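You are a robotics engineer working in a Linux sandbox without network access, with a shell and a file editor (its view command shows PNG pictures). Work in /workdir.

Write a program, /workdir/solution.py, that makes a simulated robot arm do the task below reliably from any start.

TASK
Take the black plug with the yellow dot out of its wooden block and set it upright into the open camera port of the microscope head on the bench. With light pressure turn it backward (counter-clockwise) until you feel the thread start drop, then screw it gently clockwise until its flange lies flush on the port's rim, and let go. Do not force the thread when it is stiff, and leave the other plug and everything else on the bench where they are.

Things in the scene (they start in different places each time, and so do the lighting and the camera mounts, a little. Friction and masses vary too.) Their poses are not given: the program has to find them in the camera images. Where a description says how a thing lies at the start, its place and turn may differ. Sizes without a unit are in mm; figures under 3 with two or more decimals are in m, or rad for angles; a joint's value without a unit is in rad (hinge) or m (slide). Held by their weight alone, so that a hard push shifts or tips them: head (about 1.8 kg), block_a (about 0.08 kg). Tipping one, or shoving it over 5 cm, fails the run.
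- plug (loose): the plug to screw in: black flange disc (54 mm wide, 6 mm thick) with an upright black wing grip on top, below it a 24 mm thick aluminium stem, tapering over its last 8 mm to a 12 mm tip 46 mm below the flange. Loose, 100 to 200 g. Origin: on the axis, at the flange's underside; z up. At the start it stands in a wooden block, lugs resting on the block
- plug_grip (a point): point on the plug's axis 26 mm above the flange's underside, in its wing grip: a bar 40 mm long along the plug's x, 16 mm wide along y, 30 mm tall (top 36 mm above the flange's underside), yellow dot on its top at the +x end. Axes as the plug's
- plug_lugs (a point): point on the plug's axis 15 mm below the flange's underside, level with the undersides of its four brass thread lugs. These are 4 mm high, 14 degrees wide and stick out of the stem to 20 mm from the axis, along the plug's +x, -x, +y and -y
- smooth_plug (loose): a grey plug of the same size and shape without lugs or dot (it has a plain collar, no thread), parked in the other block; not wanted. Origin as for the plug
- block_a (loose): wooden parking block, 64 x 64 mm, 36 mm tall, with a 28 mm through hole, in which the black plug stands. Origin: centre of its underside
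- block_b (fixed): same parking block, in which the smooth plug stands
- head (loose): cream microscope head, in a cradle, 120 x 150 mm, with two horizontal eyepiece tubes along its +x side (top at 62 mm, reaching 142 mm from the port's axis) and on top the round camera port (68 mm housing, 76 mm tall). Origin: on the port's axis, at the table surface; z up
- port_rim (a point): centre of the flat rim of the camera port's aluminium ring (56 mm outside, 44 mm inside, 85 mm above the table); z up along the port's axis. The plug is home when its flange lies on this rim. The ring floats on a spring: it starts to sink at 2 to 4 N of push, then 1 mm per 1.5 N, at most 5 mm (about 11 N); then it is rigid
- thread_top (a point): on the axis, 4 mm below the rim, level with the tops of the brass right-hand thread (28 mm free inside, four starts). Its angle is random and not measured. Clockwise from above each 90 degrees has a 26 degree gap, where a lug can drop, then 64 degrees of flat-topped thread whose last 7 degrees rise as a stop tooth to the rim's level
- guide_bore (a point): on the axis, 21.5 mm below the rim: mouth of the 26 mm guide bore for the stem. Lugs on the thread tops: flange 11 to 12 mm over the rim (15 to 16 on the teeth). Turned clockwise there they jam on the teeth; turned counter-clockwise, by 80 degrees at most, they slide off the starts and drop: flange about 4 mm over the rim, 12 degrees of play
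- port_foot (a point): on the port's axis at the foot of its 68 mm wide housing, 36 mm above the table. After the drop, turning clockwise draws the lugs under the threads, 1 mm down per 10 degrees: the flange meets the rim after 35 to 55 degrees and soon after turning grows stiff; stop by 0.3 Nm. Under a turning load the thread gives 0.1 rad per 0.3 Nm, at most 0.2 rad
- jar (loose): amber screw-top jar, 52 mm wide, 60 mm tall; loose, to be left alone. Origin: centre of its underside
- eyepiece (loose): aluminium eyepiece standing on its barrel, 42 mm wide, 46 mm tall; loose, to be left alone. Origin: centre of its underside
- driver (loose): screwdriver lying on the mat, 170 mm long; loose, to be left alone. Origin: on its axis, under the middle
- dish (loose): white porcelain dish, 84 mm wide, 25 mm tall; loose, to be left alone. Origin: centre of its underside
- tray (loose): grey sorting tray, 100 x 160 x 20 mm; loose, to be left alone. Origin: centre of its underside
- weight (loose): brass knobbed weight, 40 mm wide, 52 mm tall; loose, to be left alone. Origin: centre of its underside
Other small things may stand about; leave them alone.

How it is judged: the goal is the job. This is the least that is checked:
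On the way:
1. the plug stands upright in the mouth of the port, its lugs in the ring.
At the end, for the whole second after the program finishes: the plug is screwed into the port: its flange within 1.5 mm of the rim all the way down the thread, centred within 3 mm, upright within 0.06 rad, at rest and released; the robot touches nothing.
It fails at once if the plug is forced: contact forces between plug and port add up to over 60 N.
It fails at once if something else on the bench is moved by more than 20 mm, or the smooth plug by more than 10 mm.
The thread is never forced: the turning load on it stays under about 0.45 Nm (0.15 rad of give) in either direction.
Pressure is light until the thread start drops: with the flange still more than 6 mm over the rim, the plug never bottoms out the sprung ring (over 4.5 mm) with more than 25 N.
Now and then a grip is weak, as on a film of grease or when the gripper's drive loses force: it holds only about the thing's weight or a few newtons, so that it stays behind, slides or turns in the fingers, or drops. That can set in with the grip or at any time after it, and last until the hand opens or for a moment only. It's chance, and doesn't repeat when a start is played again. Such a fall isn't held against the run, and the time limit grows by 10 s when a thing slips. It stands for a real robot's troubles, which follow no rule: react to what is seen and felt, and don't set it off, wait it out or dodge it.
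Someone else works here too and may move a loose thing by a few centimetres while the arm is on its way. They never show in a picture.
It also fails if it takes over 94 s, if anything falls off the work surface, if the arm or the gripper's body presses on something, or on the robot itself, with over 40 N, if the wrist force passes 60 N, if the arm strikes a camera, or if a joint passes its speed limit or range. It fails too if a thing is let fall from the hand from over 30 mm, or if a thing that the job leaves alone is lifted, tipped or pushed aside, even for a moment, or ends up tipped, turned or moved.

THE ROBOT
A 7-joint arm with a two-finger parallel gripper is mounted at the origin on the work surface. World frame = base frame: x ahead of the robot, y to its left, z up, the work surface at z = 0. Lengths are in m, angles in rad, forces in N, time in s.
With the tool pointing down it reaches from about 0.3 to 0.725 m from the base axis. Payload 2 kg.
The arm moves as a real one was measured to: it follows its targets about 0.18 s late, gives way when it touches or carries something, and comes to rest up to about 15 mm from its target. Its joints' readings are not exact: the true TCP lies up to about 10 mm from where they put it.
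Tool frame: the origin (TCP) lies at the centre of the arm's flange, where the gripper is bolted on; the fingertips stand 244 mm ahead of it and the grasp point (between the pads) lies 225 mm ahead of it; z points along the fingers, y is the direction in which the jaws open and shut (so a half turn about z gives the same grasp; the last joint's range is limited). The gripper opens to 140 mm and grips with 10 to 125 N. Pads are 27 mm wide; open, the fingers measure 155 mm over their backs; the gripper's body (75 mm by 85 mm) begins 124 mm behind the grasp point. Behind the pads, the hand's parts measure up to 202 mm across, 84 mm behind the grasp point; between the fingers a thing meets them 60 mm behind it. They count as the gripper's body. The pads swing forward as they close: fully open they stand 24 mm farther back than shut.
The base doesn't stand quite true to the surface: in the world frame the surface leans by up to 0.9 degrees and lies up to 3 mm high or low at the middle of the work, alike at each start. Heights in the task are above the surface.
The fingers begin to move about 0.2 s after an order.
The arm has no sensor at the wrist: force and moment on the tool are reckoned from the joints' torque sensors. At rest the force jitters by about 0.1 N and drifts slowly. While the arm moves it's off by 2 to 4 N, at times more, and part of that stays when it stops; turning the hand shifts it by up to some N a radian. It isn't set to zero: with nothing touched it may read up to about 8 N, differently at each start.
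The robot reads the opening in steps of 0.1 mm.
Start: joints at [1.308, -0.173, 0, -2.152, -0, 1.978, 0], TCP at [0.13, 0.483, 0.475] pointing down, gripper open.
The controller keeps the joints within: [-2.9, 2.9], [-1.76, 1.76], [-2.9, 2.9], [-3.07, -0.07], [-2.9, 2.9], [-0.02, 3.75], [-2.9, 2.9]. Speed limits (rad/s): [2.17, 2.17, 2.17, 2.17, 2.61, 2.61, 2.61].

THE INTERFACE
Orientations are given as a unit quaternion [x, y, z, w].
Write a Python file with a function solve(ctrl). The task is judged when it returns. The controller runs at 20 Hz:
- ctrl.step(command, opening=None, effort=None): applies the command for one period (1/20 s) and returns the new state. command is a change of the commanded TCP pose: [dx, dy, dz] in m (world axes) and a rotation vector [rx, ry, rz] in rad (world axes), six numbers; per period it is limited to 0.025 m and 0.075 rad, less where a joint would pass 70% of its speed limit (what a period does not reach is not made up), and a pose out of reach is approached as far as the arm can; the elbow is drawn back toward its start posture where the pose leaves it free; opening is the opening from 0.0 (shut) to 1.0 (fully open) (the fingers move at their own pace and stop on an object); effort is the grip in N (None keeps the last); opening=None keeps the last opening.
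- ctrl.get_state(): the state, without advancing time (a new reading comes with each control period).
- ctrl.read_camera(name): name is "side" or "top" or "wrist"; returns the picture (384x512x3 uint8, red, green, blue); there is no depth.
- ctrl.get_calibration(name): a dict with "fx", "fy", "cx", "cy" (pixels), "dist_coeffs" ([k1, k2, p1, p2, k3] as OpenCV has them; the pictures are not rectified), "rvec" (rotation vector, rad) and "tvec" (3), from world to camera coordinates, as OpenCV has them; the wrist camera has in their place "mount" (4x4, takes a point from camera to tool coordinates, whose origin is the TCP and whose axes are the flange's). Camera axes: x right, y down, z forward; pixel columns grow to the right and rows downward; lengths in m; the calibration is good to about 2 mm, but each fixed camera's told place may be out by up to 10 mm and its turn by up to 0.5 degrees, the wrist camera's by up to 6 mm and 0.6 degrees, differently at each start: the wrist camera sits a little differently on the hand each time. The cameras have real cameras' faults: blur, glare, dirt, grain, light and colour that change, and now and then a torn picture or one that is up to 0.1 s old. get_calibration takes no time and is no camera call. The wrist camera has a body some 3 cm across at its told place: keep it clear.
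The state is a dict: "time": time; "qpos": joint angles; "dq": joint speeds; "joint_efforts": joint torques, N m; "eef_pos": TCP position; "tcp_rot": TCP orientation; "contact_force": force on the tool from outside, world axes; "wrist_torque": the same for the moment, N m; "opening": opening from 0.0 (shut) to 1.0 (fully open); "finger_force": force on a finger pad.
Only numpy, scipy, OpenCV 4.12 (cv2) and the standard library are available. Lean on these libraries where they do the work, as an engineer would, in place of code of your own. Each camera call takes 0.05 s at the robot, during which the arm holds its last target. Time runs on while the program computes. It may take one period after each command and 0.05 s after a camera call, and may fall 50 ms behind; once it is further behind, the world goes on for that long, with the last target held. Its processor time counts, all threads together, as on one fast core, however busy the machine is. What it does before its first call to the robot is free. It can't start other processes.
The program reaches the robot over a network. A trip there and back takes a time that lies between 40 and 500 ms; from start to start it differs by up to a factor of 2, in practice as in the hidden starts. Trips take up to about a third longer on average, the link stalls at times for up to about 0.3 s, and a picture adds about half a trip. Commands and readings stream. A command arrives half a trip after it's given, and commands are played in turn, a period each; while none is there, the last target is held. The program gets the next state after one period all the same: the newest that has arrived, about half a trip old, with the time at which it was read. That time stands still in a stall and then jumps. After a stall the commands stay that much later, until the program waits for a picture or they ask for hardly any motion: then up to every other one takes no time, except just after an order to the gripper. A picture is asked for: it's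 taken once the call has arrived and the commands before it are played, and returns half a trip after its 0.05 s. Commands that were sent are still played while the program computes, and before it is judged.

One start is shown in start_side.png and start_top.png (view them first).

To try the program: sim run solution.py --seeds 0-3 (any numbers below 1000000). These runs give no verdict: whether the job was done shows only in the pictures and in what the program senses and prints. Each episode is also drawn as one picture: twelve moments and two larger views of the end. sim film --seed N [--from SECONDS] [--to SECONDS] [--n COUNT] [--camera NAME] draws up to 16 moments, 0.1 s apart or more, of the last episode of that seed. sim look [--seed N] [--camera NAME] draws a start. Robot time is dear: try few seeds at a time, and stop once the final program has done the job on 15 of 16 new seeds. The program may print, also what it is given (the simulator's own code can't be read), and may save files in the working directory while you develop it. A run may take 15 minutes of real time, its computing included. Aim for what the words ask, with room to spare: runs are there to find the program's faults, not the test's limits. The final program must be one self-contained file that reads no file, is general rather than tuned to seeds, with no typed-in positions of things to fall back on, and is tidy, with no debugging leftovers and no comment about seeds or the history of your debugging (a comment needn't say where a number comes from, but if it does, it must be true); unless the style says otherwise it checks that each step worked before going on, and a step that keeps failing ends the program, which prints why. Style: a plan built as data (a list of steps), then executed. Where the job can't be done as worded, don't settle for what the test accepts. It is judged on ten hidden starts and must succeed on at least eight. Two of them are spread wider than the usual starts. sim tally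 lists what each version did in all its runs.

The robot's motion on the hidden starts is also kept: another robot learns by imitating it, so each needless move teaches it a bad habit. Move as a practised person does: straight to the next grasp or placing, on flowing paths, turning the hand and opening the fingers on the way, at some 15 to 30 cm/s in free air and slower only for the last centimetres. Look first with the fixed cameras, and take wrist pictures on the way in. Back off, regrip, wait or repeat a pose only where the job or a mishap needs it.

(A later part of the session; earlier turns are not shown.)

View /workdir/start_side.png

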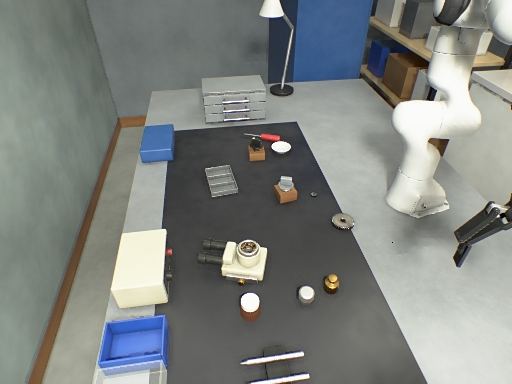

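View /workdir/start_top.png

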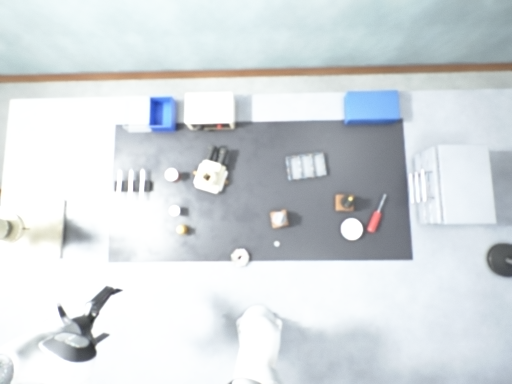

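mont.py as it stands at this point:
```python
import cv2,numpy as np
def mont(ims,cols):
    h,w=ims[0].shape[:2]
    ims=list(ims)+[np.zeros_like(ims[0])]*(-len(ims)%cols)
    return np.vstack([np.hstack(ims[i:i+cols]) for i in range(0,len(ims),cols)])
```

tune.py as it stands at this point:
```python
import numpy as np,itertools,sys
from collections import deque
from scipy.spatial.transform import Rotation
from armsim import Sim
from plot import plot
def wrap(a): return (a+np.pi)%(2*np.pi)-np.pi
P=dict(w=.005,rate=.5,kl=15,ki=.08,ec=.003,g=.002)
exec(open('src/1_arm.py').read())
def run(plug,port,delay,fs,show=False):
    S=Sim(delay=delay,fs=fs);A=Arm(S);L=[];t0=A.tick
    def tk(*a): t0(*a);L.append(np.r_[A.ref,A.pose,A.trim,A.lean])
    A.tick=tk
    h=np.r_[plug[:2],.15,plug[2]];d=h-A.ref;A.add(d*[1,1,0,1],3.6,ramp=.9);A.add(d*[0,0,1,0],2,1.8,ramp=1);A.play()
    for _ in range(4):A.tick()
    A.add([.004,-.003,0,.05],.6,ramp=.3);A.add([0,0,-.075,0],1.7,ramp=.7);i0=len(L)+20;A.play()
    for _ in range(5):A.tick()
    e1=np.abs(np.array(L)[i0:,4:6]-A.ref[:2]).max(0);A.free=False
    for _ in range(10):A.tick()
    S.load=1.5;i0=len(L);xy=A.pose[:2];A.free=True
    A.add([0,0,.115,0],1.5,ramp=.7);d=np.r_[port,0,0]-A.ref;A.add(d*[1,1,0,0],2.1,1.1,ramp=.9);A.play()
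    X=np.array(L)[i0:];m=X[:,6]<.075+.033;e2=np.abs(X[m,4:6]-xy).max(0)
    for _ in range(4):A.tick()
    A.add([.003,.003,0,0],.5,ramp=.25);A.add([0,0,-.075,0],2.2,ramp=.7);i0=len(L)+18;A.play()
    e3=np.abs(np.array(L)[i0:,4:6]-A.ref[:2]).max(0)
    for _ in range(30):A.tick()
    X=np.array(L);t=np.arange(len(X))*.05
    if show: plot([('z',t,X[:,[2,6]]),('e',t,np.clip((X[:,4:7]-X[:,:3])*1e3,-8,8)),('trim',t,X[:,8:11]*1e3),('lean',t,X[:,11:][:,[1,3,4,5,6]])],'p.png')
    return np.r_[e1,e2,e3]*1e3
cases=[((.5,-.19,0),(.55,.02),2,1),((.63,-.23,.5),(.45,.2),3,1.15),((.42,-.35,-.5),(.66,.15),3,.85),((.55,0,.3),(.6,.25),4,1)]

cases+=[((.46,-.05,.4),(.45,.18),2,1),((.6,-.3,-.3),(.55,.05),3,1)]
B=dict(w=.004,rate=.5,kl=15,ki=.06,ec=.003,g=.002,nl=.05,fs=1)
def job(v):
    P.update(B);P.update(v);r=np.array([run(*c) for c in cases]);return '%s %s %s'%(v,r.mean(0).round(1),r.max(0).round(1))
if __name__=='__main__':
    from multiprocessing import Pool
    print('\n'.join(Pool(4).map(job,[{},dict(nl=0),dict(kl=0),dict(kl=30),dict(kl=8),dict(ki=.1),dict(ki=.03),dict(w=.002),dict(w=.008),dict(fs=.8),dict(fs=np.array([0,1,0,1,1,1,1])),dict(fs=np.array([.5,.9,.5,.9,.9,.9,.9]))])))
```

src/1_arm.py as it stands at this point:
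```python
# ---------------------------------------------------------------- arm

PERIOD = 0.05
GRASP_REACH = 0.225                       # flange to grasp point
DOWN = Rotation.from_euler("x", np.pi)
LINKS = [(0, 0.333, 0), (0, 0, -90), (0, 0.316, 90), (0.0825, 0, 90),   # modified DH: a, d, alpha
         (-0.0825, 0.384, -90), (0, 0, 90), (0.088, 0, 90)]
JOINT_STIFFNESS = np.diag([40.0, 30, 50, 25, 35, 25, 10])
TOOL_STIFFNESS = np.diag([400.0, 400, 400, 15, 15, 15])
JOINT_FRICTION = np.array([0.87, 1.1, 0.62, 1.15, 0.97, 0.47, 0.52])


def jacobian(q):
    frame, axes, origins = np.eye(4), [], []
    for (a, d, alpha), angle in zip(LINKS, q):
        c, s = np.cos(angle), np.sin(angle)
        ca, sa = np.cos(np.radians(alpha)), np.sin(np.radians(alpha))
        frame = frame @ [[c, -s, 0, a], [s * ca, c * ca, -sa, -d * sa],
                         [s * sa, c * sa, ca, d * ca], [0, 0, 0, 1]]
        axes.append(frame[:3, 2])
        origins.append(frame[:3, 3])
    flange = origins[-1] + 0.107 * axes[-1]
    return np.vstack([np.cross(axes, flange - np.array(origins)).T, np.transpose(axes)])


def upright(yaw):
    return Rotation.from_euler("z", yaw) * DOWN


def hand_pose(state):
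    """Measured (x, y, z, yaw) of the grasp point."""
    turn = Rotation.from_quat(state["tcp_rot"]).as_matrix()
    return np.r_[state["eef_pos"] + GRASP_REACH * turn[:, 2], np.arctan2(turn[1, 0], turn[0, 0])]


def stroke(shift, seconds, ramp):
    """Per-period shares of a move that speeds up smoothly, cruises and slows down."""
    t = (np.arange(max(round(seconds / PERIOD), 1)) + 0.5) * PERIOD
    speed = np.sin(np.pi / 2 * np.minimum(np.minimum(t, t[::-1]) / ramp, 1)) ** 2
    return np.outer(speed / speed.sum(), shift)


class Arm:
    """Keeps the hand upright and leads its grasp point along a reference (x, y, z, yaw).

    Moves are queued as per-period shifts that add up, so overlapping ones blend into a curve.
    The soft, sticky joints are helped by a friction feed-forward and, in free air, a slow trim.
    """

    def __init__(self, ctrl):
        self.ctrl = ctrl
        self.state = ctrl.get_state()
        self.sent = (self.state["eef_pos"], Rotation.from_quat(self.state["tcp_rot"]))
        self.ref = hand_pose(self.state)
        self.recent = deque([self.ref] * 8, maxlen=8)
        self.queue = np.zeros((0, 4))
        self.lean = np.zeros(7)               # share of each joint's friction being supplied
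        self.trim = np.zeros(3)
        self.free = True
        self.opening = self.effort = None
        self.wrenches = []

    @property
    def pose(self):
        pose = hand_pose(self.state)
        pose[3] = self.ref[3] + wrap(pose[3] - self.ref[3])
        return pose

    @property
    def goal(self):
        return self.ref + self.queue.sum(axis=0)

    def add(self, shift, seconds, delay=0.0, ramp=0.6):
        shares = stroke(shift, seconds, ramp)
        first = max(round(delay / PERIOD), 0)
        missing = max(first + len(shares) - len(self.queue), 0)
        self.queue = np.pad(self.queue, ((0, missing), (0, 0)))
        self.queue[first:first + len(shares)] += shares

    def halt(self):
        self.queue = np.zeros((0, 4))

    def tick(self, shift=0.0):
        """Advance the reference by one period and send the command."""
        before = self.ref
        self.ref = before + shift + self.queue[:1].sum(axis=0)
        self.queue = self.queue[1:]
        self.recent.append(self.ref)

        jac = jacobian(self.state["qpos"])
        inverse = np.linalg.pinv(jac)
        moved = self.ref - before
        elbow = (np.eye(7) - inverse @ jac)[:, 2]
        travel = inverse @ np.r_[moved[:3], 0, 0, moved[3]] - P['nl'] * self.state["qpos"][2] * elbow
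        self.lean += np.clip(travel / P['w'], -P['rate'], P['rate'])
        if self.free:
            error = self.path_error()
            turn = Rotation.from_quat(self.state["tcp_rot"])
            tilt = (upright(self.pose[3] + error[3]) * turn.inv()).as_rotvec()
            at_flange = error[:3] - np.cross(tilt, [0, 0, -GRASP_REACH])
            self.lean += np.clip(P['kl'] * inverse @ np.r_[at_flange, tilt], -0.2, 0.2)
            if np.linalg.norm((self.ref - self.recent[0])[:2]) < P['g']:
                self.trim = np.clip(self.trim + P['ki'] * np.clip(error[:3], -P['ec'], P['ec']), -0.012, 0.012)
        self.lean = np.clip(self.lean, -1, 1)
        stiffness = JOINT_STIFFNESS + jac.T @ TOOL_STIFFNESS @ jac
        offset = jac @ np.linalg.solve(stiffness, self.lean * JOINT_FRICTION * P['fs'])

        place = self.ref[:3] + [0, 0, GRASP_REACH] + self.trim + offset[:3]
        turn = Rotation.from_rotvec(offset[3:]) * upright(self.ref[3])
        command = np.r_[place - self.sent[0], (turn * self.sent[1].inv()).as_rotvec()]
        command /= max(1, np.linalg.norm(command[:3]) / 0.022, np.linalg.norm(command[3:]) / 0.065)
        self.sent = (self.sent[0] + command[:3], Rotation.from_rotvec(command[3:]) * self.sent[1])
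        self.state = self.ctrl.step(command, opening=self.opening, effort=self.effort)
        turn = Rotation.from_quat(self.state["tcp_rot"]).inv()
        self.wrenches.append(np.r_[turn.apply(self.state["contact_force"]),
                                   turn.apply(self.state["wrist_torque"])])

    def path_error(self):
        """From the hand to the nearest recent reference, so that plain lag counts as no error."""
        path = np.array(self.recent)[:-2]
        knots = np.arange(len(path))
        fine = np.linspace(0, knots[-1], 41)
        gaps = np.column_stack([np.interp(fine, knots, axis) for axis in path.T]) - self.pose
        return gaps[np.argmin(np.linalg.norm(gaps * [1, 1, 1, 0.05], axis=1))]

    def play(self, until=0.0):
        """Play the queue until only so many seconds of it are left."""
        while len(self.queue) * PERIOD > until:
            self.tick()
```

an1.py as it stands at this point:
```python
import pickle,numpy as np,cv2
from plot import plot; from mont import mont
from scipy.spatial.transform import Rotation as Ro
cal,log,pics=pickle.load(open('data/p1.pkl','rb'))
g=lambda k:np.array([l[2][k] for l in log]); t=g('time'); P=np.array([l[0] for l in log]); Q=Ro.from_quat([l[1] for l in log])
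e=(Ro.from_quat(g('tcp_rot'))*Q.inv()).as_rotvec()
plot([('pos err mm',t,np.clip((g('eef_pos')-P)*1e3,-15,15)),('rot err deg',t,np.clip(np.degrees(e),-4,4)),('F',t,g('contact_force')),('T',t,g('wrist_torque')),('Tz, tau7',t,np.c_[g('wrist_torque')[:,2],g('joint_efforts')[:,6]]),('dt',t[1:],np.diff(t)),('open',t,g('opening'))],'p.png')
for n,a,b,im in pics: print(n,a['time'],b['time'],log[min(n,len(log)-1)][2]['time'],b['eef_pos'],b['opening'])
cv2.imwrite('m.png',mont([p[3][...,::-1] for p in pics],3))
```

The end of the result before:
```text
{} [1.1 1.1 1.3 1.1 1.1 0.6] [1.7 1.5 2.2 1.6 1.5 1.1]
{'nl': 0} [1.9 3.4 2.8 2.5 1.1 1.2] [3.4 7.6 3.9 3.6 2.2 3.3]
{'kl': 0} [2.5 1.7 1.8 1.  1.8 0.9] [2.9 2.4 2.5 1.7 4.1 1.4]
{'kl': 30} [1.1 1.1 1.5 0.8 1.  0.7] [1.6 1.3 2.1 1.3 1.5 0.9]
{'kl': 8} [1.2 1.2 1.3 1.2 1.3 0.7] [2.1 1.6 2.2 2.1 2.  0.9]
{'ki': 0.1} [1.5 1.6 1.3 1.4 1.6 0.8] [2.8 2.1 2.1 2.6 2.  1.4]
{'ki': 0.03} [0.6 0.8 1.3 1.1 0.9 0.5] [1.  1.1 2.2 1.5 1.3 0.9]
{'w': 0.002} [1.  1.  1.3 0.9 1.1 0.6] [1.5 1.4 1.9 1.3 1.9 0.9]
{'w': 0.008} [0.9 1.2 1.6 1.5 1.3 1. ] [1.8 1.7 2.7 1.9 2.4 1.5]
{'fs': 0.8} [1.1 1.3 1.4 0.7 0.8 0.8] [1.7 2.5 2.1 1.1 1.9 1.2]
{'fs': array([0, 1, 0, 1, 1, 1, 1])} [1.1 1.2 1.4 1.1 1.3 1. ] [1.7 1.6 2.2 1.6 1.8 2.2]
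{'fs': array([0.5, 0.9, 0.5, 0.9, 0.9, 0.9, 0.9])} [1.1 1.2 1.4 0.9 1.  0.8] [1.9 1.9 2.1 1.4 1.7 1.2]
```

```bash
cd /workdir; python3 - <<'E'
s=open('src/1_arm.py').read()
for k,v in {"P['w']":"0.003","P['rate']":"0.5","P['kl']":"20","P['ki']":"0.045","P['ec']":"0.003","P['g']":"0.002","P['nl']":"ELBOW_RETURN"," * P['fs']":""}.items(): s=s.replace(k,v)
s=s.replace("JOINT_FRICTION = np.array([0.87, 1.1, 0.62, 1.15, 0.97, 0.47, 0.52])","JOINT_FRICTION = np.array([0.75, 1.0, 0.55, 1.05, 0.88, 0.43, 0.48])   # Nm, a little under the real\nELBOW_RETURN = 0.05                       # pull on joint 3 toward zero, per period")
open('src/1_arm.py','w').write(s)
E
cat > src/0_head.py <<'E'
"""Take the black plug from its block and screw it into the microscope head's camera port.

The job is the list PLAN at the end of this file. Lengths are in m, angles in rad.
"""
from collections import Counter, deque
from dataclasses import dataclass
from typing import Callable

import cv2
import numpy as np
from scipy.optimize import least_squares
from scipy.spatial.transform import Rotation

cv2.setNumThreads(1)

# The things. Plug heights count from its flange's underside, the others from the bench.
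FLANGE_RADIUS, FLANGE_THICKNESS = 0.027, 0.006
WING_WIDTH, WING_TOP = 0.016, 0.036
DOT_RADIUS, DOT_OFFSET = 0.0055, 0.0135
STEM_LENGTH = 0.046
PARKED_HEIGHT = 0.051                     # flange of a plug standing in its block
RIM_HEIGHT, RING_RADIUS, THREAD_RADIUS, THREAD_DEPTH = 0.085, 0.022, 0.014, 0.004

# The gripper.
FULL_OPENING = 0.140
FINGERTIPS, OPEN_FINGERTIPS = 0.244, 0.220        # ahead of the flange, shut and fully open
PAD_WIDTH, PAD_THICKNESS = 0.027, 0.0075


def wrap(angle, period=2 * np.pi):
    return (angle + period / 2) % period - period / 2


def heading(angle):
    """Horizontal unit vector(s)."""
    return np.stack([np.cos(angle), np.sin(angle), np.zeros_like(angle)], axis=-1)


E
cat > src/2_vision.py <<'E'


# ---------------------------------------------------------------- vision

UP = np.array([0.0, 0.0, 1.0])


def rigid(rotvec, shift):
    matrix = np.eye(4)
    matrix[:3, :3], matrix[:3, 3] = cv2.Rodrigues(np.asarray(rotvec, float))[0], shift
    return matrix


class View:
    """A picture with the camera that took it; `pose` takes camera to scene coordinates."""

    def __init__(self, image, calibration, pose=None):
        c = calibration
        self.image, self.calibration = image, calibration
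        self.matrix = np.array([[c["fx"], 0, c["cx"]], [0, c["fy"], c["cy"]], [0, 0, 1]])
        self.distortion = np.asarray(c["dist_coeffs"], float)
        self.pose = np.linalg.inv(rigid(c["rvec"], c["tvec"])) if pose is None else pose
        self.eye = self.pose[:3, 3]
        self.hidden = np.zeros(image.shape[:2], np.uint8)

    def project(self, points):
        local = (np.reshape(points, (-1, 3)) - self.eye) @ self.pose[:3, :3]
        return cv2.projectPoints(local, np.zeros(3), np.zeros(3), self.matrix, self.distortion)[0][:, 0]

    def hide(self, points):
        """Mark the outline of a convex thing in the foreground as not to be used."""
        cv2.fillConvexPoly(self.hidden, cv2.convexHull(self.project(points).round().astype(np.int32)), 1)

    def colours(self):
        """Red, green and blue with the light's tint taken out."""
        tint = np.median(self.image[::6, ::6].reshape(-1, 3), axis=0) + 10
        balanced = np.minimum(self.image * (tint.mean() / tint).astype(np.float32), 255 * tint.mean() / tint.max())
        return cv2.split(cv2.GaussianBlur(balanced.astype(np.float32), (0, 0), 0.8))


class Plan2D:
    """A horizontal grid over the bench, onto which pictures are redrawn as if seen from above."""

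    def __init__(self, centre, half_size, cell):
        self.cell = cell
        self.corner = np.asarray(centre[:2]) - half_size
        self.shape = np.round(2 * np.broadcast_to(half_size, 2) / cell).astype(int) + 1

    def draw(self, view, layer, height, outside=None):
        back = view.pose[:3, :3].T
        plane = np.column_stack([back[:, 1] * self.cell, back[:, 0] * self.cell,
                                 back @ (np.r_[self.corner, height] - view.eye)])
        maps = cv2.initUndistortRectifyMap(view.matrix, view.distortion, np.linalg.inv(plane), np.eye(3),
                                           tuple(self.shape[::-1]), cv2.CV_32FC1)
        border = cv2.BORDER_REPLICATE if outside is None else cv2.BORDER_CONSTANT
        return cv2.remap(layer, *maps, cv2.INTER_LINEAR, borderMode=border, borderValue=outside or 0)

    def ring(self, layer, inner, outer):
        """Mean of a layer over a ring around each cell."""
        n = int(outer / self.cell) + 1
        radius = np.hypot(*np.mgrid[-n:n + 1, -n:n + 1]) * self.cell
        kernel = np.float32((radius >= inner) & (radius <= outer))
        return cv2.filter2D(layer, -1, kernel / kernel.sum(), borderType=cv2.BORDER_REPLICATE)

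    def peaks(self, score, count, apart):
        score, found = score.copy(), []
        for _ in range(count):
            row, column = np.unravel_index(score.argmax(), score.shape)
            found.append((row, column))
            cv2.circle(score, (int(column), int(row)), int(apart / self.cell), float(score.min()), -1)
        return found

    def place(self, cell, height):
        return np.r_[self.corner + np.multiply(cell, self.cell), height]


def positive(layer):
    return np.maximum(layer, 0)


def sample(layer, pixels):
    return cv2.remap(layer, np.float32(pixels), None, cv2.INTER_LINEAR, borderMode=cv2.BORDER_REPLICATE)


def fit_outline(view, layer, outline, guess, spread, reaches):
    """Fit an outline to the edges where `layer` rises outward.

    outline(x) gives points on the outline and points a little farther along it (the outside lies
    to the right of that direction in the picture). `spread` is how far x may stray from `guess`.
    Returns x and, for each point, whether it lies on an edge.
    """
    x = np.array(guess, float)
    for reach in reaches:
        pixels, ahead = (view.project(points) for points in outline(x))
        along = (ahead - pixels) / np.linalg.norm(ahead - pixels, axis=1, keepdims=True)
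        outward = along[:, ::-1] * [-1, 1]
        steps = np.arange(-reach, reach + 0.1, 0.25)
        rays = pixels[:, None] + steps[:, None] * outward[:, None]
        rise = layer(rays, outward[:, None], along[:, None])
        best = rise.argmax(axis=1)
        edges, strength = rays[np.arange(len(best)), best], rise.max(axis=1)
        inside = ((edges > 1) & (edges < np.array(view.hidden.shape[::-1]) - 2)).all(axis=1)
        usable = inside & (sample(view.hidden, edges[None])[0] == 0) & (strength > 0) & (abs(steps[best]) < reach)
        if usable.sum() < 8:
            return x, np.zeros(len(best), bool)
        weight = usable * np.minimum(strength / np.percentile(strength[usable], 60), 1) ** 2

        def gaps(x):
            return ((view.project(outline(x)[0]) - edges) * outward).sum(axis=1)

        def cost(x):
            return np.r_[weight * np.arcsinh(1.5 * gaps(x)) / 1.5, (x - guess) / spread]

        x = least_squares(cost, x, x_scale=spread, loss="soft_l1", ftol=1e-3, max_nfev=8).x
    return x, (weight > 0.2) & (abs(gaps(x)) < 1.0)


def rising(layer, either_way=False):
    """Edge measure for fit_outline: the step in a layer across the outline."""
    def measure(rays, outward, along):
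        step = sum(sample(layer, rays + k * along + outward) - sample(layer, rays + k * along - outward)
                   for k in (-1, 0, 1))
        return np.where(either_way, abs(step).T, step.T).T
    return measure


def round_outline(centre, radius, near_height, far_height, eye, count=60):
    """Outline of a short upright cylinder whose sides near to and far from the eye show different rims."""
    angles = np.linspace(0, 2 * np.pi, count, endpoint=False)
    radial = heading(angles)
    heights = np.where(radial @ (eye - centre) > radius, near_height, far_height)
    points = centre + radius * radial + np.outer(heights, UP)
    return points, points + 0.001 * heading(angles + np.pi / 2)


def survey(top, side):
    """Rough places of the black plug and of the port, from the two fixed cameras."""
    grid = Plan2D((0.52, 0.0), np.array([0.28, 0.52]), 0.004)

    def contrast(view, height):
        drawn = grid.draw(view, view.image, height)
        smooth = cv2.GaussianBlur(np.float32(drawn), (0, 0), 0.8)
        ratio = np.log((smooth + 25) / (np.float32(cv2.medianBlur(drawn, 61)) + 25))
        r, g, b = cv2.split(ratio)
        return (r + g + b) / 3, positive(np.minimum.reduce([r - b, 2.5 * (r - g), 4 * (g - b) + 0.1]))

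    light, wood = contrast(top, 0.04)
    frame = grid.ring(wood, 0.024, 0.038) - grid.ring(wood, 0.048, 0.06) - 0.5 * grid.ring(wood, 0, 0.014)
    blocks = np.sqrt(positive(frame) * positive(grid.ring(contrast(side, 0.02)[1], 0, 0.035)))
    shade = grid.ring(light, 0, 0.02) + grid.ring(contrast(side, 0.07)[0], 0, 0.016)
    plug = min(grid.peaks(blocks, 2, 0.06), key=lambda cell: shade[cell])

    light = positive(contrast(top, 0.07)[0])
    body = positive(grid.ring(light, 0.03, 0.055) - grid.ring(light, 0.09, 0.11))
    hole = positive(grid.ring(light, 0.028, 0.045) - grid.ring(light, 0, 0.016))
    heads = np.cbrt(body * hole * grid.ring(positive(contrast(side, 0.045)[0]), 0, 0.05))
    port = grid.peaks(heads, 1, 0.1)[0]
    if blocks[plug] < 0.03 or heads[port] < 0.12:
        return None
    return grid.place(plug, PARKED_HEIGHT), grid.place(port, RIM_HEIGHT)


def calibrate_mount(image, calibration):
    """The wrist camera's true mount, from where it sees the fully opened finger pads."""
    told = np.asarray(calibration["mount"], float)
    view = View(image, calibration, told)
    tip, half, inner = OPEN_FINGERTIPS, PAD_WIDTH / 2, FULL_OPENING / 2
    points, ahead = [], []
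    for side in (-1, 1):
        outer = side * (inner + PAD_THICKNESS)
        corners = np.array([[-half, outer, tip - 0.035], [-half, outer, tip], [-half, side * inner, tip],
                            [half, side * inner, tip], [half, side * inner, tip - 0.03]])[::-side]
        for a, b in zip(corners, corners[1:]):
            shares = np.linspace(0.15, 0.85, 5 if np.linalg.norm(b - a) < 0.01 else 12)
            points.append(a + np.outer(shares, b - a))
            ahead.append(points[-1] + 0.05 * (b - a))
    points, ahead = np.vstack(points), np.vstack(ahead)
    on_mat = points[:, 1] > 0               # this pad may be lighter or darker than what lies behind it
    pivot = rigid(np.zeros(3), told[:3, 3])

    def correction(x):
        return pivot @ rigid(x[3:], x[:3]) @ np.linalg.inv(pivot)

    def outline(x):
        back = np.linalg.inv(correction(x))
        return [p @ back[:3, :3].T + back[:3, 3] for p in (points, ahead)]

    light = np.log(sum(view.colours()) + 30)
    measure = rising(light, on_mat)
    pixels, along = view.project(points), view.project(ahead) - view.project(points)
    along /= np.linalg.norm(along, axis=1, keepdims=True)
    shifts = np.mgrid[-16:17, -16:17].reshape(2, -1).T
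    rise = measure(pixels[:, None] + shifts, (along[:, ::-1] * [-1, 1])[:, None], along[:, None])
    shift = shifts[rise[~on_mat].sum(axis=0).argmax()]
    start = -told[:3, :2] @ shift * (tip - told[2, 3]) / calibration["fx"]
    x, on_edge = fit_outline(view, measure, outline, np.r_[start, 0, 0, 0], [0.004] * 3 + [0.004] * 3, (6, 3, 2))
    DBG(view, outline(x)[0], on_edge, x=x)
    return correction(x) @ told if on_edge[~on_mat].mean() > 0.6 else None


def find_plug(view, near, within):
    """(x, y, z, yaw) of the black plug standing upright near a place, or None."""
    r, g, b = view.colours()
    wood = r - b
    grid = Plan2D(near, within + 0.04, 0.002)
    drawn = positive(grid.draw(view, wood, near[2] + FLANGE_THICKNESS / 2))
    blocks = grid.ring(drawn, 0.028, 0.036) - grid.ring(drawn, 0.016, 0.026) - 0.5 * grid.ring(drawn, 0.055, 0.062)

    def dot(centre):
        """Strength and direction of the yellow dot on the wing."""
        patch = Plan2D(centre, 0.03, 0.001)
        yellow = patch.draw(view, np.log(positive(2 * g - b) + 25), centre[2] + WING_TOP)
        spot = patch.ring(yellow, 0, DOT_RADIUS) - patch.ring(yellow, DOT_RADIUS + 0.001, DOT_RADIUS + 0.003)
        offsets = np.mgrid[-30:31, -30:31] * patch.cell
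        spot[abs(np.hypot(*offsets) - DOT_OFFSET) > 0.007] = 0
        spot = cv2.resize(spot, (241, 241), interpolation=cv2.INTER_CUBIC)
        cell = np.array(np.unravel_index(spot.argmax(), spot.shape)) - 120
        return spot.max(), np.arctan2(cell[1], cell[0]), np.hypot(*cell) * 0.061 / 241

    cells = grid.peaks(blocks, 2, 0.05)
    places = [grid.place(cell, near[2]) for cell in cells if blocks[cell] > 0.3 * blocks[cells[0]]]
    if not places:
        return None
    guess = max(places, key=lambda place: dot(place)[0])

    def outline(x):
        return round_outline(x, FLANGE_RADIUS, 0, FLANGE_THICKNESS, view.eye)

    centre, on_edge = fit_outline(view, rising(wood), outline, guess, [0.01, 0.01, 0.004], (6, 3, 2))
    strength, yaw, distance = dot(centre)
    DBG(view, np.vstack([outline(centre)[0], centre + WING_TOP * UP + DOT_OFFSET * heading(yaw)]), np.r_[on_edge, True],
        x=np.r_[centre, yaw], dot=strength, dist=distance, on=on_edge.mean())
    return np.r_[centre, yaw] if on_edge.mean() > 0.25 and strength > 0.25 else None


def find_port(view, near, within):
    """Centre of the port's rim near a place, or None."""
    r, g, b = view.colours()
    grid = Plan2D(near, within + 0.03, 0.0015)
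    seen = grid.draw(view, np.float32(view.hidden == 0), near[2], outside=0)

    def mean(layer, inner, outer):
        return grid.ring(grid.draw(view, layer, near[2]) * seen, inner, outer) / (grid.ring(seen, inner, outer) + 0.15)

    brass = (r - b) / (r + b + 40)
    score = (positive(mean(brass, THREAD_RADIUS, RING_RADIUS) - mean(brass, RING_RADIUS + 0.001, 0.028))
             * positive(mean(b, RING_RADIUS + 0.001, 0.034) - mean(b, THREAD_RADIUS, RING_RADIUS)))
    guess = grid.place(grid.peaks(score, 1, 0.03)[0], near[2])

    def outline(x):
        return round_outline(np.r_[x, near[2]], RING_RADIUS, 0, -THREAD_DEPTH, view.eye)

    centre, on_edge = fit_outline(view, rising(b - 0.5 * r), outline, guess[:2], [0.01, 0.01], (5, 2.5, 2))
    DBG(view, outline(centre)[0], on_edge, x=centre, score=score.max(), on=on_edge.mean())
    return np.r_[centre, near[2]] if on_edge.mean() > 0.2 and score.max() > 1 else None
E
cat > vtest.py <<'E'
import pickle,time,numpy as np,cv2
from mont import mont
np.set_printoptions(precision=4,suppress=True,linewidth=170)
OUT=[];LAST={}
def DBG(view,pts,on,**kw):
    uv=view.project(pts);c=(uv.min(0)+uv.max(0))/2;h=max((uv.max(0)-uv.min(0)).max()*.8,20);k=150/h
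    if h>120:k=300/(h*1.4)
    M=np.array([[k,0,150-k*c[0]],[0,k,150-k*c[1]]]);im=cv2.warpAffine(view.image[...,::-1],M,(300,300),flags=cv2.INTER_CUBIC)
    hd=cv2.warpAffine(view.hidden,M,(300,300));cv2.drawContours(im,cv2.findContours(hd,0,1)[0],-1,(255,0,0),1)
    for p,o in zip(uv,on): cv2.circle(im,tuple(((M[:,:2]@p+M[:,2])*8).astype(int)),9,(0,200,0) if o else (0,0,255),-1,cv2.LINE_AA,3)
    cv2.putText(im,str(len(OUT)),(3,14),0,.5,(255,0,255),2);print(len(OUT),{k:np.round(v,4) for k,v in kw.items()});OUT.append(im);LAST.update(kw)
for f in('0_head','1_arm','2_vision'): exec(open(f'src/{f}.py').read())
def tool(s): return rigid(Rotation.from_quat(s['tcp_rot']).as_rotvec(),s['eef_pos'])
if __name__=='__main__':
    cal,log,pics=pickle.load(open('data/p1.pkl','rb'));c=cal['wrist']
    t=time.time();M=calibrate_mount(pics[0][3],c);print(time.time()-t)
    for k in(2,3,4,5,7,8,9):
        v=View(pics[k][3],c,tool(pics[k][2])@M);t=time.time();find_plug(v,np.array([.496,-.188,.051]),.06);print(time.time()-t)
    for k in(2,4,7,8,9):
        v=View(pics[k][3],c,tool(pics[k][2])@M);t=time.time();find_port(v,np.array([.552,.02,.085]),.06);print(time.time()-t)
    for s in range(1,18): calibrate_mount(cv2.imread(f'looks/wrist_{s}.png')[...,::-1],c)
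    cv2.imwrite('m.png',mont(OUT,6))
E
OMP_NUM_THREADS=1 python3 vtest.py
```

View /workdir/m.png

```text
0 {'x': array([-0.0028,  0.0031, -0.0005,  0.0001, -0.0002,  0.0001])}
0.03141355514526367
Traceback (most recent call last):
  File "/workdir/vtest.py", line 18, in <module>
    v=View(pics[k][3],c,tool(pics[k][2])@M);t=time.time();find_plug(v,np.array([.496,-.188,.051]),.06);print(time.time()-t)
                        ~~~~~~~~~~~~~~~~^~
ValueError: matmul: Input operand 1 does not have enough dimensions (has 0, gufunc core with signature (n?,k),(k,m?)->(n?,m?) requires 1)
```

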